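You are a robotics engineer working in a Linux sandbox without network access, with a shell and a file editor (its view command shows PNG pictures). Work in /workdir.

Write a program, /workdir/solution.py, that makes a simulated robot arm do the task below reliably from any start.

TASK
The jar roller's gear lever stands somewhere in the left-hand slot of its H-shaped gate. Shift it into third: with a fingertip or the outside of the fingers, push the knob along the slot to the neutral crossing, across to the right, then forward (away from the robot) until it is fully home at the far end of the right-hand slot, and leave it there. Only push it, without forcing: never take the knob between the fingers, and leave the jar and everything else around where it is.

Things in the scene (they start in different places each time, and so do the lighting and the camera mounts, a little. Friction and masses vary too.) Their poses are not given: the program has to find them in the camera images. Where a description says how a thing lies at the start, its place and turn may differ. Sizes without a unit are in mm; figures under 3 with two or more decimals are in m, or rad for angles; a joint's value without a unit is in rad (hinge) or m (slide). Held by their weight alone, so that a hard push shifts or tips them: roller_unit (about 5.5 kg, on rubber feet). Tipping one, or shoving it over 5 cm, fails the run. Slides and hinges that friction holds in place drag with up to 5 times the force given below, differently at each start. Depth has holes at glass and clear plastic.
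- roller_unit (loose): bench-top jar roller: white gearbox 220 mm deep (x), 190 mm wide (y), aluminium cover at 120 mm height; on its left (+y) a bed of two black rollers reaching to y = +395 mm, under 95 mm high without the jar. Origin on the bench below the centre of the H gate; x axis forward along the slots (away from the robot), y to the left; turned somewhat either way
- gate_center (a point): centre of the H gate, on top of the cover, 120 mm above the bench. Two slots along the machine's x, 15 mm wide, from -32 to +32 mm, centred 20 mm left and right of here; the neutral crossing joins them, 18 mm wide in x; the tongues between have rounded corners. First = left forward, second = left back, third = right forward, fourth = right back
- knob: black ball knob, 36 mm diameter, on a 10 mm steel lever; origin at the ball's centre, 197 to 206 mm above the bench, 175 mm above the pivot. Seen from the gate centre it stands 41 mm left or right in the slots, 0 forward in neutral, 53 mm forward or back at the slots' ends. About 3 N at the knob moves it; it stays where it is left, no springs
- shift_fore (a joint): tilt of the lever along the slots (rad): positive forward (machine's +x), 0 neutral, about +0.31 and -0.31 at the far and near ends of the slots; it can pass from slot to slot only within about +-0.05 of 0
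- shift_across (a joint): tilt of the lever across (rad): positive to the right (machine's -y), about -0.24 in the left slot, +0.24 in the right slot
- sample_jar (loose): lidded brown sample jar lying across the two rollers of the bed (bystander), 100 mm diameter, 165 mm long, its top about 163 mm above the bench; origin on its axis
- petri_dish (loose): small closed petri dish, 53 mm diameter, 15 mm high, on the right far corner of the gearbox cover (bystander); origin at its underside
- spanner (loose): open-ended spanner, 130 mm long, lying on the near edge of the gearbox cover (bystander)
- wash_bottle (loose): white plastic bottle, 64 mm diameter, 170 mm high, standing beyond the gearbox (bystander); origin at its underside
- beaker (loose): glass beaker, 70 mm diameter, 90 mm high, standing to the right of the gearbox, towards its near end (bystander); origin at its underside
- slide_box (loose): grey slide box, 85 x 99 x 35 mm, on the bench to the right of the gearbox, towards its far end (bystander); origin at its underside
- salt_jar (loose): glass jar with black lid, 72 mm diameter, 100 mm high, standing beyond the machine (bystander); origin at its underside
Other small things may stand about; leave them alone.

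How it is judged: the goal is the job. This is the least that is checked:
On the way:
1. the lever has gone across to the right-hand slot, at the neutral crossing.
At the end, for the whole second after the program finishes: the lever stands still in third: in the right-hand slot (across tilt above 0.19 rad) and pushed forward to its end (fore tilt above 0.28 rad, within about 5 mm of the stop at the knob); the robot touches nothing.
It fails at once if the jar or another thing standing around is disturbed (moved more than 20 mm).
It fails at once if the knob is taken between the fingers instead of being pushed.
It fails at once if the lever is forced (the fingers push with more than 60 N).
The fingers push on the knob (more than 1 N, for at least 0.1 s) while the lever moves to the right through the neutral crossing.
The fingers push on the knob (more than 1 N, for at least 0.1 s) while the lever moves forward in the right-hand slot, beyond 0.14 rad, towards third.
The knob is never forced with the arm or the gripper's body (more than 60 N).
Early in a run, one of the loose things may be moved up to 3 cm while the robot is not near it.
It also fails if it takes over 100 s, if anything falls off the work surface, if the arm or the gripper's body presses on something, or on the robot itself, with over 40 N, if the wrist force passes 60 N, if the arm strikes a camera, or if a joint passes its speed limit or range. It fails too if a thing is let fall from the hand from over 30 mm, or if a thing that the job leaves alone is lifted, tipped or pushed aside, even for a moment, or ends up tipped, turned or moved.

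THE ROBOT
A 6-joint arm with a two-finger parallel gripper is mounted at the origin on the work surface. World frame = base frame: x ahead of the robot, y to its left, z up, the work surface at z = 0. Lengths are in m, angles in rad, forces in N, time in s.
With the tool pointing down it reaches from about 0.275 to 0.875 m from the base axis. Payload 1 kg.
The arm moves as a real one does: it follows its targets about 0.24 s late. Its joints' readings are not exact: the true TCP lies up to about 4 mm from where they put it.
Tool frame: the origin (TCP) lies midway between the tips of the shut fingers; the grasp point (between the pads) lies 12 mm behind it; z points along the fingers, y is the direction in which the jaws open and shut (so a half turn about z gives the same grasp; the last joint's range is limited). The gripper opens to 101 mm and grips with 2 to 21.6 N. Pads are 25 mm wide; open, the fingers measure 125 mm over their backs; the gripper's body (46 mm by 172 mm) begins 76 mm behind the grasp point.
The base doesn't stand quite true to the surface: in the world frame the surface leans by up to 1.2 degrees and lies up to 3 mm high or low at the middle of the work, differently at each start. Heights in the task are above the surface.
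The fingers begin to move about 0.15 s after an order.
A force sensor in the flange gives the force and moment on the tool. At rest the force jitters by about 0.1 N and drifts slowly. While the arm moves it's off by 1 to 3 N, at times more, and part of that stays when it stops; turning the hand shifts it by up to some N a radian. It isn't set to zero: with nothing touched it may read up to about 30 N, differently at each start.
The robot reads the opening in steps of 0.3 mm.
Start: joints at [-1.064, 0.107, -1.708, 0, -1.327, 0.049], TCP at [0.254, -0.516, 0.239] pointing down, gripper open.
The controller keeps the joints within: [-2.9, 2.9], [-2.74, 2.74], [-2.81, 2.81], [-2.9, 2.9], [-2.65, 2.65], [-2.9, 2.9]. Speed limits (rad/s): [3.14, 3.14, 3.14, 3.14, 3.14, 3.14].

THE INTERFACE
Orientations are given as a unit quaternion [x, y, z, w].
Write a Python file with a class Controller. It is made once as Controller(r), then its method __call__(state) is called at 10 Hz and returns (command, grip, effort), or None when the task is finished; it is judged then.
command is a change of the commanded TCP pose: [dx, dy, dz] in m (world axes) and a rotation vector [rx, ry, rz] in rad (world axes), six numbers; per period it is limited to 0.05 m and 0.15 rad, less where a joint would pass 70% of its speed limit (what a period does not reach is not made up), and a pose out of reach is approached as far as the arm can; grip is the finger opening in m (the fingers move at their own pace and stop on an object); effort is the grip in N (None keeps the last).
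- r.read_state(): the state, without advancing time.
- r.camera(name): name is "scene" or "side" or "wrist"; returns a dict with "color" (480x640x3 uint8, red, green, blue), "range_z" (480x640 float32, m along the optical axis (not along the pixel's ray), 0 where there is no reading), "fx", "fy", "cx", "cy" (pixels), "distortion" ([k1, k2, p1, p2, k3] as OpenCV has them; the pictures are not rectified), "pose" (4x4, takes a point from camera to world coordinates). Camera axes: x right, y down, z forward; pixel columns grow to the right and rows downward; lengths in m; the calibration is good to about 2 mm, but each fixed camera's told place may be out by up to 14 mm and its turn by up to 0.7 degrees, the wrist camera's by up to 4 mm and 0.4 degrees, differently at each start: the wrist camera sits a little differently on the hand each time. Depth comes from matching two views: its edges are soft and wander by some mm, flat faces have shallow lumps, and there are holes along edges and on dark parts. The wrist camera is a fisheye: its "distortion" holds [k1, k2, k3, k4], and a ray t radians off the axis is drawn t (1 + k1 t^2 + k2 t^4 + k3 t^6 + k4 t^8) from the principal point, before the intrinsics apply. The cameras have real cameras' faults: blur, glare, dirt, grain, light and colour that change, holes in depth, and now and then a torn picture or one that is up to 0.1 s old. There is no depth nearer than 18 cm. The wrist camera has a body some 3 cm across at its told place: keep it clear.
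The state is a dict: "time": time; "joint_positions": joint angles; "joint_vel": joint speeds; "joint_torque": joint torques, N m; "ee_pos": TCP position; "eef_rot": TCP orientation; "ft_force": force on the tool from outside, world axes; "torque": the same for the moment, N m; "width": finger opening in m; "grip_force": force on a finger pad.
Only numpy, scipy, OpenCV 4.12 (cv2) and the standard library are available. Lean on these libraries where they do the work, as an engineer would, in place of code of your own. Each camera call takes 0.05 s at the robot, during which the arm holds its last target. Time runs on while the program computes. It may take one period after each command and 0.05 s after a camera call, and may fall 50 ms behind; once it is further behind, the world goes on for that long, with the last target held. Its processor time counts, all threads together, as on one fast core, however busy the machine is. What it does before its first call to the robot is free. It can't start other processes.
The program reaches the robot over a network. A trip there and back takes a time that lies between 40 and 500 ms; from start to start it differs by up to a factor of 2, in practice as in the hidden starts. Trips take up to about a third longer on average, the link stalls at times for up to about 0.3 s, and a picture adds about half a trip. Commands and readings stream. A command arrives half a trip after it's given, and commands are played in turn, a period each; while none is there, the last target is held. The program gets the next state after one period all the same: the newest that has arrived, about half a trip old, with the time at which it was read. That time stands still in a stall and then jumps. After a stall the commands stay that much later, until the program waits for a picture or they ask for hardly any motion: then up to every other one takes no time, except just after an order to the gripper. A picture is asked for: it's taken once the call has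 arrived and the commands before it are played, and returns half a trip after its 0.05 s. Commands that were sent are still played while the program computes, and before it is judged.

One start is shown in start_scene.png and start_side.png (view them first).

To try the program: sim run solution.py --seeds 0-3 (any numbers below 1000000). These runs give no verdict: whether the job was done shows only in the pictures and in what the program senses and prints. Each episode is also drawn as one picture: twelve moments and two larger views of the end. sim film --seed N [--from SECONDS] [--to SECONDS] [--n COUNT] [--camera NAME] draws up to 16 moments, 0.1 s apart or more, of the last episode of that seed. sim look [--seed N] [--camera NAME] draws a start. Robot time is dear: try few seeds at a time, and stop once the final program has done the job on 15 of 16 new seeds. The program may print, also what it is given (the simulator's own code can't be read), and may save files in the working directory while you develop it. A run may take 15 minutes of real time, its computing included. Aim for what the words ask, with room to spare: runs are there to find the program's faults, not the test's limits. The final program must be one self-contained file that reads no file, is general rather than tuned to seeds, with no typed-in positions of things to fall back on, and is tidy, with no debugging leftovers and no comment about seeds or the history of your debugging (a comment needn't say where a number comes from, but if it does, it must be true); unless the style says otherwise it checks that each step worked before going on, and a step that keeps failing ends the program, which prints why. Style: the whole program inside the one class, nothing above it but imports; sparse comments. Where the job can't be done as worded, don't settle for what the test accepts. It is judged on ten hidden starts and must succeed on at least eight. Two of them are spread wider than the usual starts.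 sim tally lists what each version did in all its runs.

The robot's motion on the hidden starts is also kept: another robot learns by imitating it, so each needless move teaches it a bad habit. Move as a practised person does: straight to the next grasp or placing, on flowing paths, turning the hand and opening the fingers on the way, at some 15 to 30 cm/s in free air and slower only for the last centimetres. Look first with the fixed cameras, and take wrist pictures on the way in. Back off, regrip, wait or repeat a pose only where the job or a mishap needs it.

View /workdir/start_scene.png

View /workdir/start_side.png

```bash
cd /workdir; ls -la; sim --help; sim run --help; sim look --help; nproc
```

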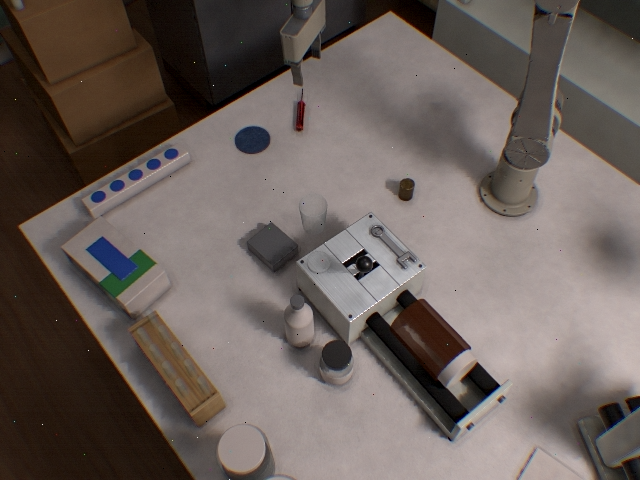

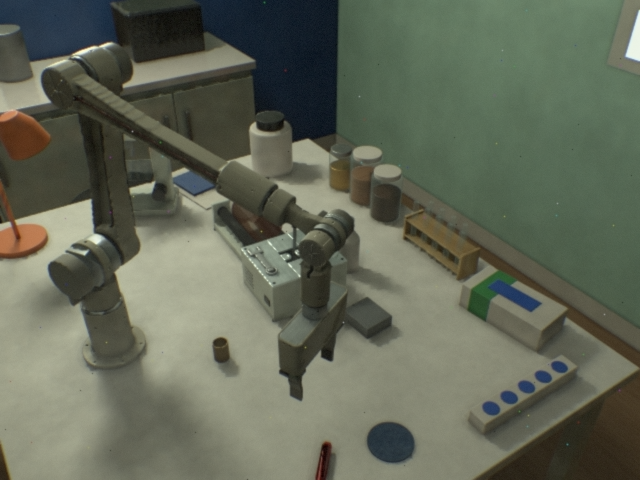

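```text
total 804
drwxr-xr-x  3 agent agent   4096 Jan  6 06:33 .
drwxr-xr-x 23 root  root    4096 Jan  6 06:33 ..
drwxr-xr-x  2 agent agent   4096 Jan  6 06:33 pics
-rw-r--r--  1 agent agent 423916 Jan  1  1970 start_scene.png
-rw-r--r--  1 agent agent 383475 Jan  1  1970 start_side.png
usage: sim [-h] {run,look,film,tally} ...

positional arguments:
  {run,look,film,tally}

options:
  -h, --help            show this help message and exit
usage: sim run [-h] [--seeds SEEDS] [--film] program

positional arguments:
  program

options:
  -h, --help     show this help message and exit
  --seeds SEEDS
  --film
usage: sim look [-h] [--seed SEED] [--camera CAMERA]

options:
  -h, --help       show this help message and exit
  --seed SEED
  --camera CAMERA
4
```

```bash
cd /workdir; mkdir -p d; cat > probe.py <<'E'
import numpy as np, pickle, time, os
class Controller:
    def __init__(s,r):
        s.r=r
    def __call__(s,st):
        d={'st':st}
        for n in ['scene','side','wrist']:
            d[n]=s.r.camera(n); print(n,s.r.read_state()['time'])
        i=len(os.listdir('d'))
        pickle.dump(d,open('d/p%d_%d.pkl'%(i,os.getpid()),'wb'))
        print(st)
        for n in ['scene','side','wrist']:
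            print(n,{k:v for k,v in d[n].items() if k not in('color','range_z')})
        return None
E
sim run probe.py --seeds 0-3; ls d pics; which python python3; python3 -c "import cv2,matplotlib"
```

```text
seed 0: ran (2.52 s)
  peaks (forces smoothed over 0.04 s; joint_speed as a share of its limit): {'wrist_N': 0.55, 'joint_speed': 0.01}
  printed:
    scene 0.2667
    side 0.7
    wrist 1.0667
    {'time': 0.0, 'joint_positions': array([-1.0640341 ,  0.1162691 , -1.7219291 ,  0.0026329 , -1.32680329,
            0.04892874]), 'joint_vel': array([ 0.00034075,  0.01337527, -0.01972552,  0.00320126, -0.00677769,
           -0.00012507]), 'joint_torque': array([-1.76250810e-01, -1.62900838e+01,  1.36393492e+01, -6.30499938e-01,
           -7.76760668e-02,  7.94709958e-03]), 'ee_pos': array([ 0.25162008, -0.50972513,  0.22546107]), 'eef_rot': array([ 0.84888412, -0.52844786, -0.00960963, -0.00680176]), 'ft_force': array([  7.48655827,  14.38214408, -24.08964267]), 'torque': array([ 0.4300075 , -0.03606022,  0.11280444]), 'grip_force': 0.0, 'width': 0.100608}
    scene {'fx': 616.6666666666666, 'fy': 616.6666666666666, 'cx': 319.5, 'cy': 239.5, 'distortion': array([0., 0., 0., 0., 0.]), 'pose': array([[-0.77776427,  0.531884  , -0.33493605,  0.98803455],
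           [ 0.62821413,  0.67536037, -0.38630996,  0.41328059],
           [ 0.02073045, -0.51086964, -0.85940821,  1.33825723],
           [ 0.        ,  0.        ,  0.        ,  1.        ]])}
    side {'fx': 608.5333333333333, 'fy': 608.5333333333333, 'cx': 325.76666666666665, 'cy': 255.5, 'distortion': array([-0.0007,  0.    ,  0.    ,  0.    ,  0.    ]), 'pose': array([[ 0.82638707, -0.33366972,  0.45359556, -0.17019596],
           [-0.56306821, -0.48076183,  0.67217725, -1.19392655],
           [-0.00621376, -0.81088383, -0.58517417,  1.04894376],
           [ 0.        ,  0.        ,  0.        ,  1.        ]])}
    wrist {'fx': 217.0933333333333, 'fy': 193.2133333333333, 'cx': 320.67333333333335, 'cy': 241.96666666666667, 'distortion': array([-0.01477, -0.03108,  0.00975, -0.00104]), 'pose': array([[-0.89691379, -0.41835786, -0.14325623,  0.28829235],
           [-0.44220156,  0.84718137,  0.2945191 , -0.58641496],
           [-0.00185038,  0.32750637, -0.94484716,  0.37056291],
           [ 0.        ,  0.        ,  0.        ,  1.        ]])}
seed 1: ran (2.32 s)
  peaks (forces smoothed over 0.04 s; joint_speed as a share of its limit): {'wrist_N': 0.12, 'joint_speed': 0.0}
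  printed:
    scene 0.25
    side 0.55
    wrist 0.8667
    {'time': 0.0, 'joint_positions': array([-1.06424209,  0.10685721, -1.70776958,  0.00241375, -1.32713539,
            0.04902323]), 'joint_vel': array([ 0.00129584, -0.00033675, -0.00027098,  0.00135564,  0.00237572,
            0.00167458]), 'joint_torque': array([ 2.52503331e-01, -1.72726094e+01,  1.46687712e+01, -5.56702451e-01,
           -1.68725558e-02,  1.84301345e-02]), 'ee_pos': array([ 0.25458931, -0.51545235,  0.23828546]), 'eef_rot': array([ 8.48884483e-01, -5.28577105e-01,  4.95227346e-04, -1.06472595e-03]), 'ft_force': array([  2.1397997 , -13.71592346,  -6.2119752 ]), 'torque': array([ 0.03758956,  0.01066719, -0.00069124]), 'grip_force': 0.0, 'width': 0.100608}
    scene {'fx': 616.6666666666666, 'fy': 616.6666666666666, 'cx': 319.5, 'cy': 239.5, 'distortion': array([0., 0., 0., 0., 0.]), 'pose': array([[-0.76146435,  0.5449006 , -0.35107747,  1.01499339],
           [ 0.64796043,  0.65479611, -0.38908783,  0.41046734],
           [ 0.01786997, -0.52376082, -0.85167791,  1.27503768],
           [ 0.        ,  0.        ,  0.        ,  1.        ]])}
    side {'fx': 608.5333333333333, 'fy': 608.5333333333333, 'cx': 325.76666666666665, 'cy': 255.5, 'distortion': array([-0.0007,  0.    ,  0.    ,  0.    ,  0.    ]), 'pose': array([[ 0.81109649, -0.3799795 ,  0.44467748, -0.15288623],
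           [-0.58377244, -0.47844899,  0.65596974, -1.16750629],
           [-0.03649956, -0.79164521, -0.60988986,  1.08569444],
           [ 0.        ,  0.        ,  0.        ,  1.        ]])}
    wrist {'fx': 217.0933333333333, 'fy': 193.2133333333333, 'cx': 320.67333333333335, 'cy': 241.96666666666667, 'distortion': array([-0.01477, -0.03108,  0.00975, -0.00104]), 'pose': array([[-0.89698213, -0.42175472, -0.13246138,  0.28963365],
           [-0.4420581 ,  0.85386981,  0.27475623, -0.58925978],
           [-0.00277496,  0.30500705, -0.95234605,  0.38560633],
           [ 0.        ,  0.        ,  0.        ,  1.        ]])}
seed 2: ran (2.88 s)
  peaks (forces smoothed over 0.04 s; joint_speed as a share of its limit): {'wrist_N': 0.53, 'joint_speed': 0.01}
  printed:
    scene 0.35
    side 0.875
    wrist 1.4167
    {'time': 0.0, 'joint_positions': array([-1.06390127,  0.11629478, -1.72195984,  0.00266065, -1.32736158,
            0.0490518 ]), 'joint_vel': array([-0.00134627,  0.01303977, -0.01753765,  0.00444885, -0.00239456,
           -0.0014614 ]), 'joint_torque': array([-2.83858285e-01, -1.63194401e+01,  1.36415993e+01, -6.39383546e-01,
           -7.75846869e-02, -1.47552422e-02]), 'ee_pos': array([ 0.25160583, -0.50952711,  0.22543342]), 'eef_rot': array([ 0.8488819 , -0.52844449, -0.00987255, -0.00696169]), 'ft_force': array([ -0.55981338,  -5.22250484, -20.67441242]), 'torque': array([ 0.15777097, -0.29830858,  0.07204393]), 'grip_force': 0.0, 'width': 0.100608}
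    scene {'fx': 616.6666666666666, 'fy': 616.6666666666666, 'cx': 319.5, 'cy': 239.5, 'distortion': array([0., 0., 0., 0., 0.]), 'pose': array([[-0.76887948,  0.54899334, -0.32776616,  0.99968215],
           [ 0.63938939,  0.65827732, -0.39730615,  0.42254064],
           [-0.0023574 , -0.51505075, -0.85715644,  1.31629054],
           [ 0.        ,  0.        ,  0.        ,  1.        ]])}
    side {'fx': 608.5333333333333, 'fy': 608.5333333333333, 'cx': 325.76666666666665, 'cy': 255.5, 'distortion': array([-0.0007,  0.    ,  0.    ,  0.    ,  0.    ]), 'pose': array([[ 0.81594321, -0.33843348,  0.46872109, -0.17610429],
           [-0.57809842, -0.48636391,  0.65517354, -1.17491842],
           [ 0.00623636, -0.80555132, -0.59249319,  1.07886328],
           [ 0.        ,  0.        ,  0.        ,  1.        ]])}
    wrist {'fx': 217.0933333333333, 'fy': 193.2133333333333, 'cx': 320.67333333333335, 'cy': 241.96666666666667, 'distortion': array([-0.01477, -0.03108,  0.00975, -0.00104]), 'pose': array([[-0.89692081, -0.41816757, -0.14376698,  0.28822086],
           [-0.44218724,  0.84680912,  0.29560912, -0.58624124],
           [-0.00187096,  0.3287099 , -0.94442909,  0.37010683],
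           [ 0.        ,  0.        ,  0.        ,  1.        ]])}
seed 3: ran (2.37 s)
  peaks (forces smoothed over 0.04 s; joint_speed as a share of its limit): {'wrist_N': 0.53, 'joint_speed': 0.01}
  printed:
    scene 0.2583
    side 0.575
    wrist 0.975
    {'time': 0.0, 'joint_positions': array([-1.06386803,  0.11645282, -1.72189868,  0.00271798, -1.32656539,
            0.0490041 ]), 'joint_vel': array([-0.00206494,  0.01463861, -0.0180943 ,  0.00467915, -0.00530544,
           -0.00099984]), 'joint_torque': array([-4.60638038e-01, -1.66239636e+01,  1.35500902e+01, -6.31156686e-01,
           -9.40644718e-02, -3.34260320e-03]), 'ee_pos': array([ 0.25176398, -0.50973873,  0.2253676 ]), 'eef_rot': array([ 0.84890264, -0.52841895, -0.00955352, -0.00681596]), 'ft_force': array([ 6.7899738 , -0.01053068,  0.66685549]), 'torque': array([-0.01045852, -0.08865598,  0.05620516]), 'grip_force': 0.0, 'width': 0.100608}
    scene {'fx': 616.6666666666666, 'fy': 616.6666666666666, 'cx': 319.5, 'cy': 239.5, 'distortion': array([0., 0., 0., 0., 0.]), 'pose': array([[-0.77123984,  0.55476747, -0.31212523,  0.9800346 ],
           [ 0.6362552 ,  0.65706676, -0.40428034,  0.41954476],
           [-0.01919447, -0.51038841, -0.85972975,  1.31919477],
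           [ 0.        ,  0.        ,  0.        ,  1.        ]])}
    side {'fx': 608.5333333333333, 'fy': 608.5333333333333, 'cx': 325.76666666666665, 'cy': 255.5, 'distortion': array([-0.0007,  0.    ,  0.    ,  0.    ,  0.    ]), 'pose': array([[ 0.81457031, -0.31913021,  0.48438737, -0.21205363],
           [-0.57934485, -0.48918317,  0.65196577, -1.1567132 ],
           [ 0.02889218, -0.81169929, -0.58336053,  1.03934584],
           [ 0.        ,  0.        ,  0.        ,  1.        ]])}
    wrist {'fx': 217.0933333333333, 'fy': 193.2133333333333, 'cx': 320.67333333333335, 'cy': 241.96666666666667, 'distortion': array([-0.01477, -0.03108,  0.00975, -0.00104]), 'pose': array([[-0.89688589, -0.41834424, -0.14347057,  0.28836224],
           [-0.4422575 ,  0.84690341,  0.29523366, -0.58632755],
           [-0.00200358,  0.32824184, -0.9445916 ,  0.3700232 ],
           [ 0.        ,  0.        ,  0.        ,  1.        ]])}
4 run
d:
p0_873.pkl
p1_876.pkl
p2_875.pkl
p3_877.pkl

pics:
/bin/python
/bin/python3
Traceback (most recent call last):
  File "<string>", line 1, in <module>
    import cv2,matplotlib
ModuleNotFoundError: No module named 'matplotlib'
```

```bash
cd /workdir; cat > v.py <<'E'
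import pickle,glob,numpy as np,cv2
rows=[]
for f in sorted(glob.glob('d/p*.pkl')):
    d=pickle.load(open(f,'rb')); r=[]
    c=d['scene']
    col=c['color'][170:410,240:560,::-1]; z=c['range_z']
    v,u=np.indices(z.shape)
    P=np.stack([(u-c['cx'])/c['fx']*z,(v-c['cy'])/c['fy']*z,z],-1)@c['pose'][:3,:3].T+c['pose'][:3,3]
    h=cv2.applyColorMap(np.clip(P[...,2]/.25*255,0,255).astype('u1'),cv2.COLORMAP_TURBO);h[z==0]=0
    rows.append(cv2.resize(np.hstack([col,h[170:410,240:560]]),None,fx=2,fy=2,interpolation=cv2.INTER_CUBIC))
cv2.imwrite('a.png',np.vstack(rows))
cv2.imwrite('b.png',np.hstack([d['wrist']['color'][...,::-1],d['side']['color'][...,::-1]]))
E
python v.py
```

View /workdir/a.png

View /workdir/b.png

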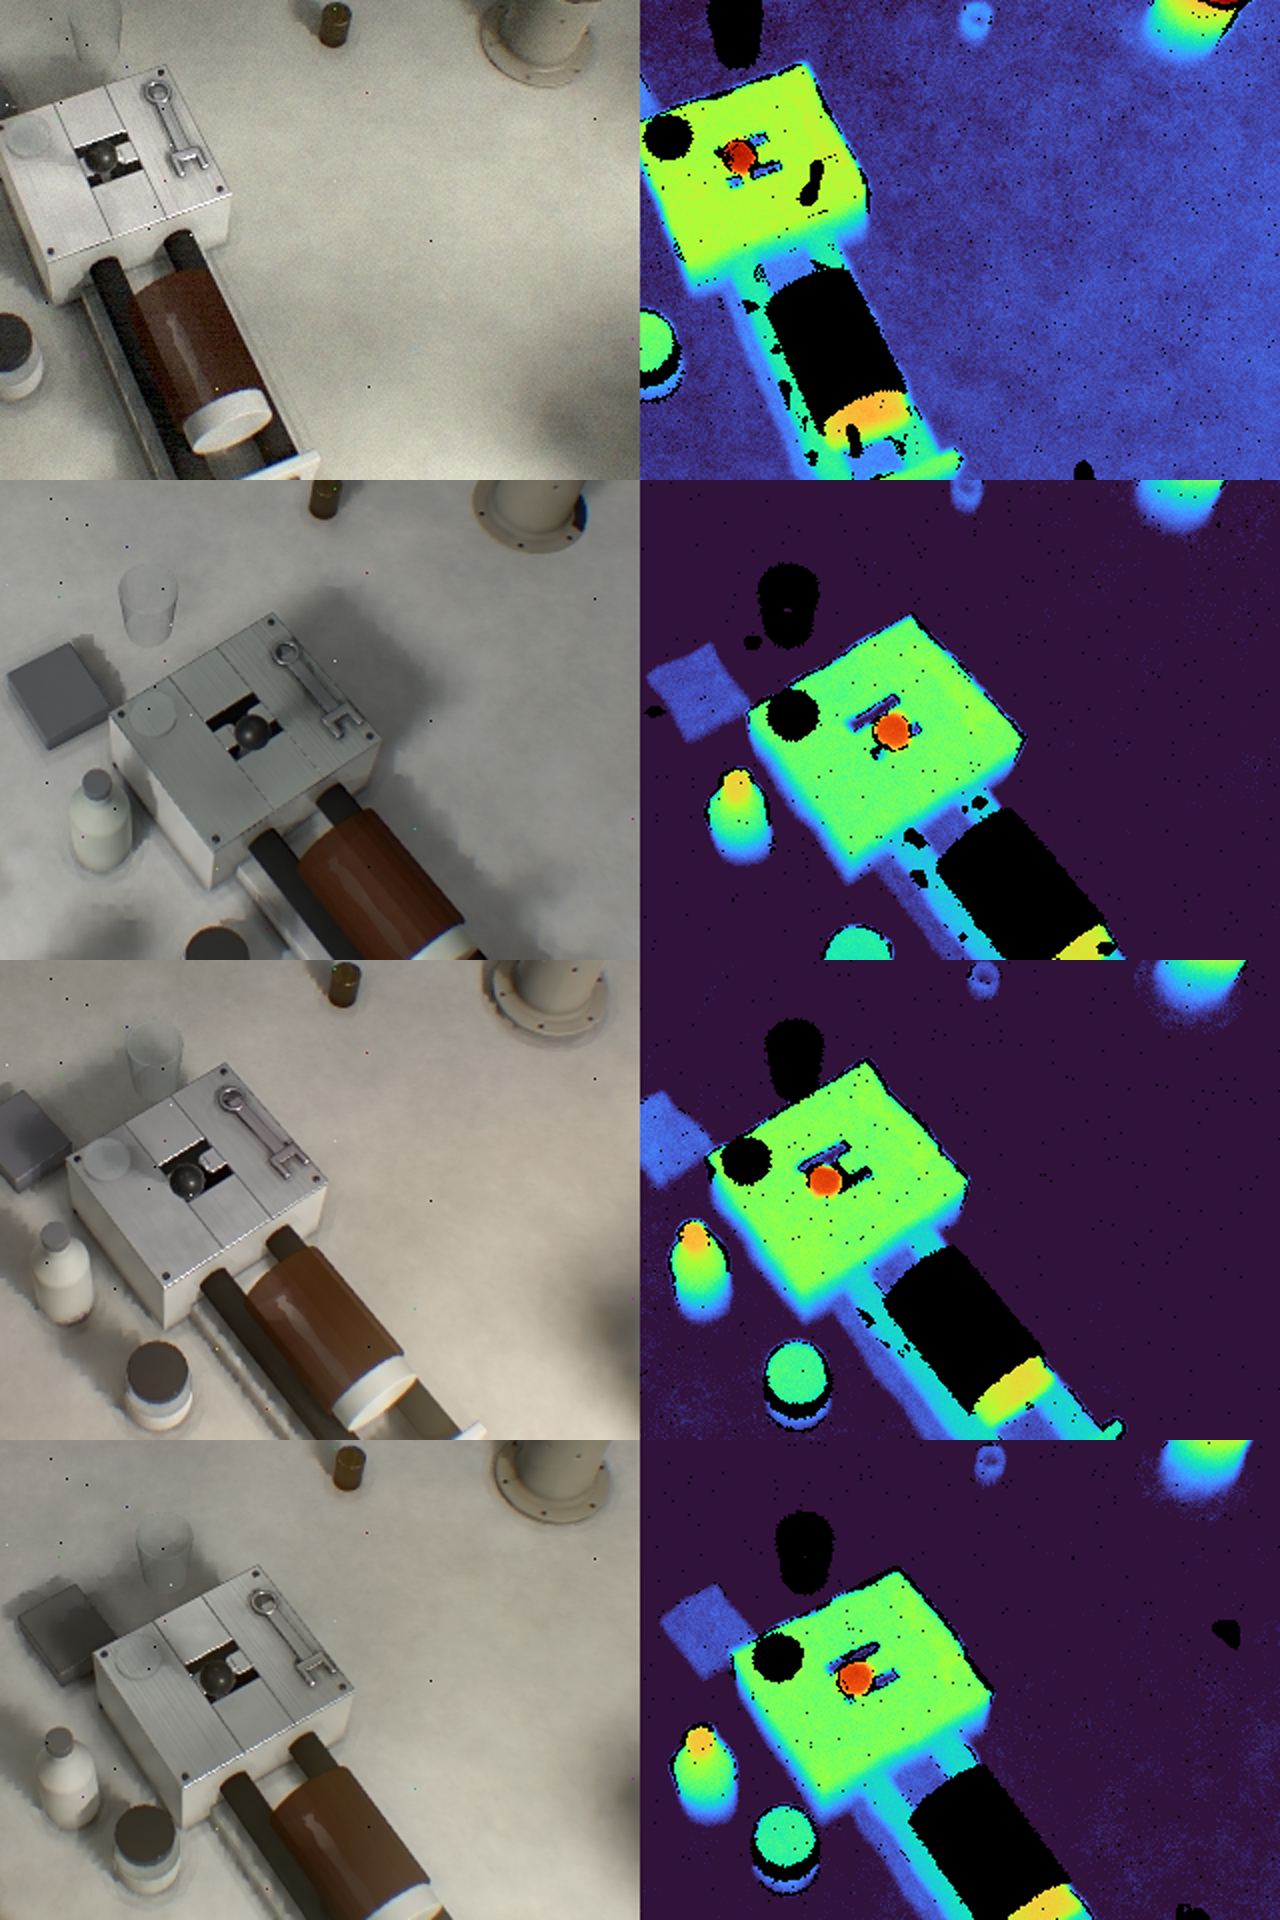

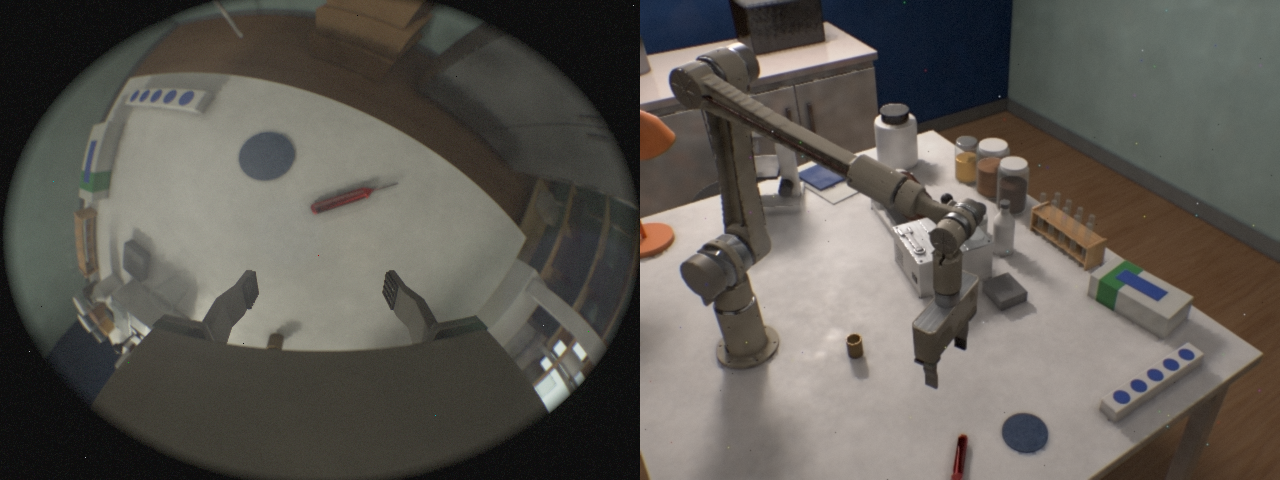

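```bash
cd /workdir; cat > coarse.py <<'E'
import numpy as np, cv2
from scipy import ndimage
def cloud(c):
    z=c['range_z'];v,u=np.indices(z.shape)
    P=np.stack([(u-c['cx'])/c['fx']*z,(v-c['cy'])/c['fy']*z,z],-1)@c['pose'][:3,:3].T+c['pose'][:3,3]
    return P,z>0
def coarse(c):
    P,ok=cloud(c)
    rr=np.hypot(P[...,0],P[...,1])
    ok&=(rr>.2)&(rr<.95)
    best=None
    for h in np.arange(.09,.155,.005):
        m=(ok&(abs(P[...,2]-h)<.008)).astype('u1')
        m=cv2.morphologyEx(cv2.morphologyEx(m,cv2.MORPH_CLOSE,np.ones((3,3))),cv2.MORPH_OPEN,np.ones((7,7)))
        n,l,s,_=cv2.connectedComponentsWithStats(m)
        for i in range(1,n):
            if best is None or s[i,4]>best[0]: best=(s[i,4],(l==i)&ok)
    Q=P[best[1]];h=np.median(Q[:,2]);Q=Q[abs(Q[:,2]-h)<.006]
    (x,y),(a,b),t=cv2.minAreaRect(Q[:,:2].astype('f4'))
    t=(np.radians(t)+np.pi/4)%(np.pi/2)-np.pi/4
    m=ok&(np.hypot(P[...,0]-x,P[...,1]-y)<.11)&(P[...,2]>h+.07)&(P[...,2]<h+.12)
    k=np.median(P[m],0)
    return np.array([x,y,h]),t,(a,b),k
if __name__=='__main__':
    import pickle,glob
    o=[]
    for f in sorted(glob.glob('d/p*.pkl')):
        c=pickle.load(open(f,'rb'))['scene'];g,t,ab,k=coarse(c);print(g,t,ab,k-g)
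        Y,X=np.meshgrid(np.linspace(.15,-.15,600),np.linspace(.15,-.15,600))
        W=np.stack([g[0]+X*np.cos(t)-Y*np.sin(t),g[1]+X*np.sin(t)+Y*np.cos(t),X*0+g[2]],-1)
        C=(W-c['pose'][:3,3])@c['pose'][:3,:3]
        o.append(cv2.remap(c['color'][...,::-1],(C[...,0]/C[...,2]*c['fx']+c['cx']).astype('f4'),(C[...,1]/C[...,2]*c['fy']+c['cy']).astype('f4'),cv2.INTER_CUBIC))
    cv2.imwrite('a.png',np.vstack([np.hstack(o[:2]),np.hstack(o[2:4])]))
E
python coarse.py
sed '/^if __name__/,$d' coarse.py > ex1.py; cat >> ex1.py <<'E'
import pickle,os
from scipy.spatial.transform import Rotation as R
class Controller:
    def __init__(s,r):
        s.r=r;s.g=None;s.log=[];s.pics=[]
    def __call__(s,st):
        s.st=st
        if s.g is None: s.g=s.run()
        c=next(s.g,None)
        s.log.append((st,s.p.copy()))
        if c is None: pickle.dump((s.log,s.pics),open('d/e%d.pkl'%os.getpid(),'wb'))
        return c
    def go(s,p,q,T,hold=8):
        p0=s.p.copy();rv=(q*s.q.inv()).as_rotvec();n=int(T*10);a=0
        for i in range(1,n+1):
            u=i/n;b=u**3*(10-15*u+6*u*u)
            d=(p-p0)*(b-a);s.p=s.p+d
            yield np.r_[d,rv*(b-a)],0.,10
            a=b
        s.q=q
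        for i in range(hold): yield np.zeros(6),0.,10
    def pic(s,*ns):
        for n in ns: s.pics.append((n,s.r.camera(n),s.r.read_state()))
    def run(s):
        s.p=s.st['ee_pos'].copy();s.q=R.from_quat(s.st['eef_rot'])
        s.pic('scene');g,t,ab,k=coarse(s.pics[0][1])
        yield from s.go(s.p,s.q,.1,12)
        s.pic('wrist','side')
        ex=np.array([np.cos(t),np.sin(t),0]);ey=np.array([-np.sin(t),np.cos(t),0])
        q=R.from_matrix(np.c_[-ey,-ex,[0,0,-1]])
        print(s.q.as_matrix(),q.as_matrix())
        k[2]=.2
        yield from s.go(k+[0,0,.09]-.04*ex,q,3);s.pic('wrist','scene','side')
        yield from s.go(k+[0,0,.09]+.05*ey,q,1);s.pic('wrist')
        yield from s.go(k+[0,0,-.005]+.055*ey,q,1.5);s.pic('wrist','scene','side')
        yield from s.go(k+[0,0,-.005]+.055*ey-.055*ex,q,1.);
        yield from s.go(k+[0,0,-.005]-.055*ex,q,1.);s.pic('wrist','scene','side')
E
sim run ex1.py --seeds 0-1; ls d pics
```

View /workdir/a.png

```text
[ 0.57855892 -0.14527702  0.12947329] -0.2873625384706022 (0.1914178729057312, 0.21601369976997375) [0.03739771 0.03647696 0.0955969 ]
[0.54869294 0.03642914 0.10922204] -0.10568887944033989 (0.194039985537529, 0.22358381748199463) [0.03741748 0.03771896 0.0943829 ]
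[ 0.56997514 -0.0517659   0.11425335] -0.09465407146359617 (0.19671890139579773, 0.22180680930614471) [0.04775031 0.03847442 0.09278832]
[5.64469993e-01 4.20741737e-04 1.12263144e-01] -0.14893621869824525 (0.18906819820404053, 0.22086045145988464) [0.04181202 0.0319427  0.09353625]
seed 0: ran (19.49 s, 0.06 s of it while the program computed)
  peaks (forces smoothed over 0.04 s; joint_speed as a share of its limit): {'wrist_N': 0.62, 'joint_speed': 0.35}
  printed:
    [[ 0.44130102 -0.89731272 -0.00912617]
     [-0.89705127 -0.44139318  0.0217042 ]
     [-0.02350368 -0.00139144 -0.99972278]] [[-0.2834239  -0.95899473  0.        ]
     [-0.95899473  0.2834239   0.        ]
     [-0.          0.         -1.        ]]
seed 1: ran (19.07 s, 0.05 s of it while the program computed)
  peaks (forces smoothed over 0.04 s; joint_speed as a share of its limit): {'wrist_N': 0.75, 'joint_speed': 0.39}
  printed:
    [[ 4.41211998e-01 -8.97400750e-01  1.96636114e-03]
     [-8.97402859e-01 -4.41210221e-01  1.28412700e-03]
     [-2.84797900e-04 -2.33119035e-03 -9.99997242e-01]] [[-0.10549223 -0.99442013  0.        ]
     [-0.99442013  0.10549223  0.        ]
     [-0.          0.         -1.        ]]
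seed 0 drawn, picture: /workdir/pics/film_6_0.png
seed 1 drawn, picture: /workdir/pics/film_6_1.png
2 run
d:
e1571.pkl
e1572.pkl
p0_873.pkl
p1_876.pkl
p2_875.pkl
p3_877.pkl

pics:
film_6_0.png
film_6_1.png
```

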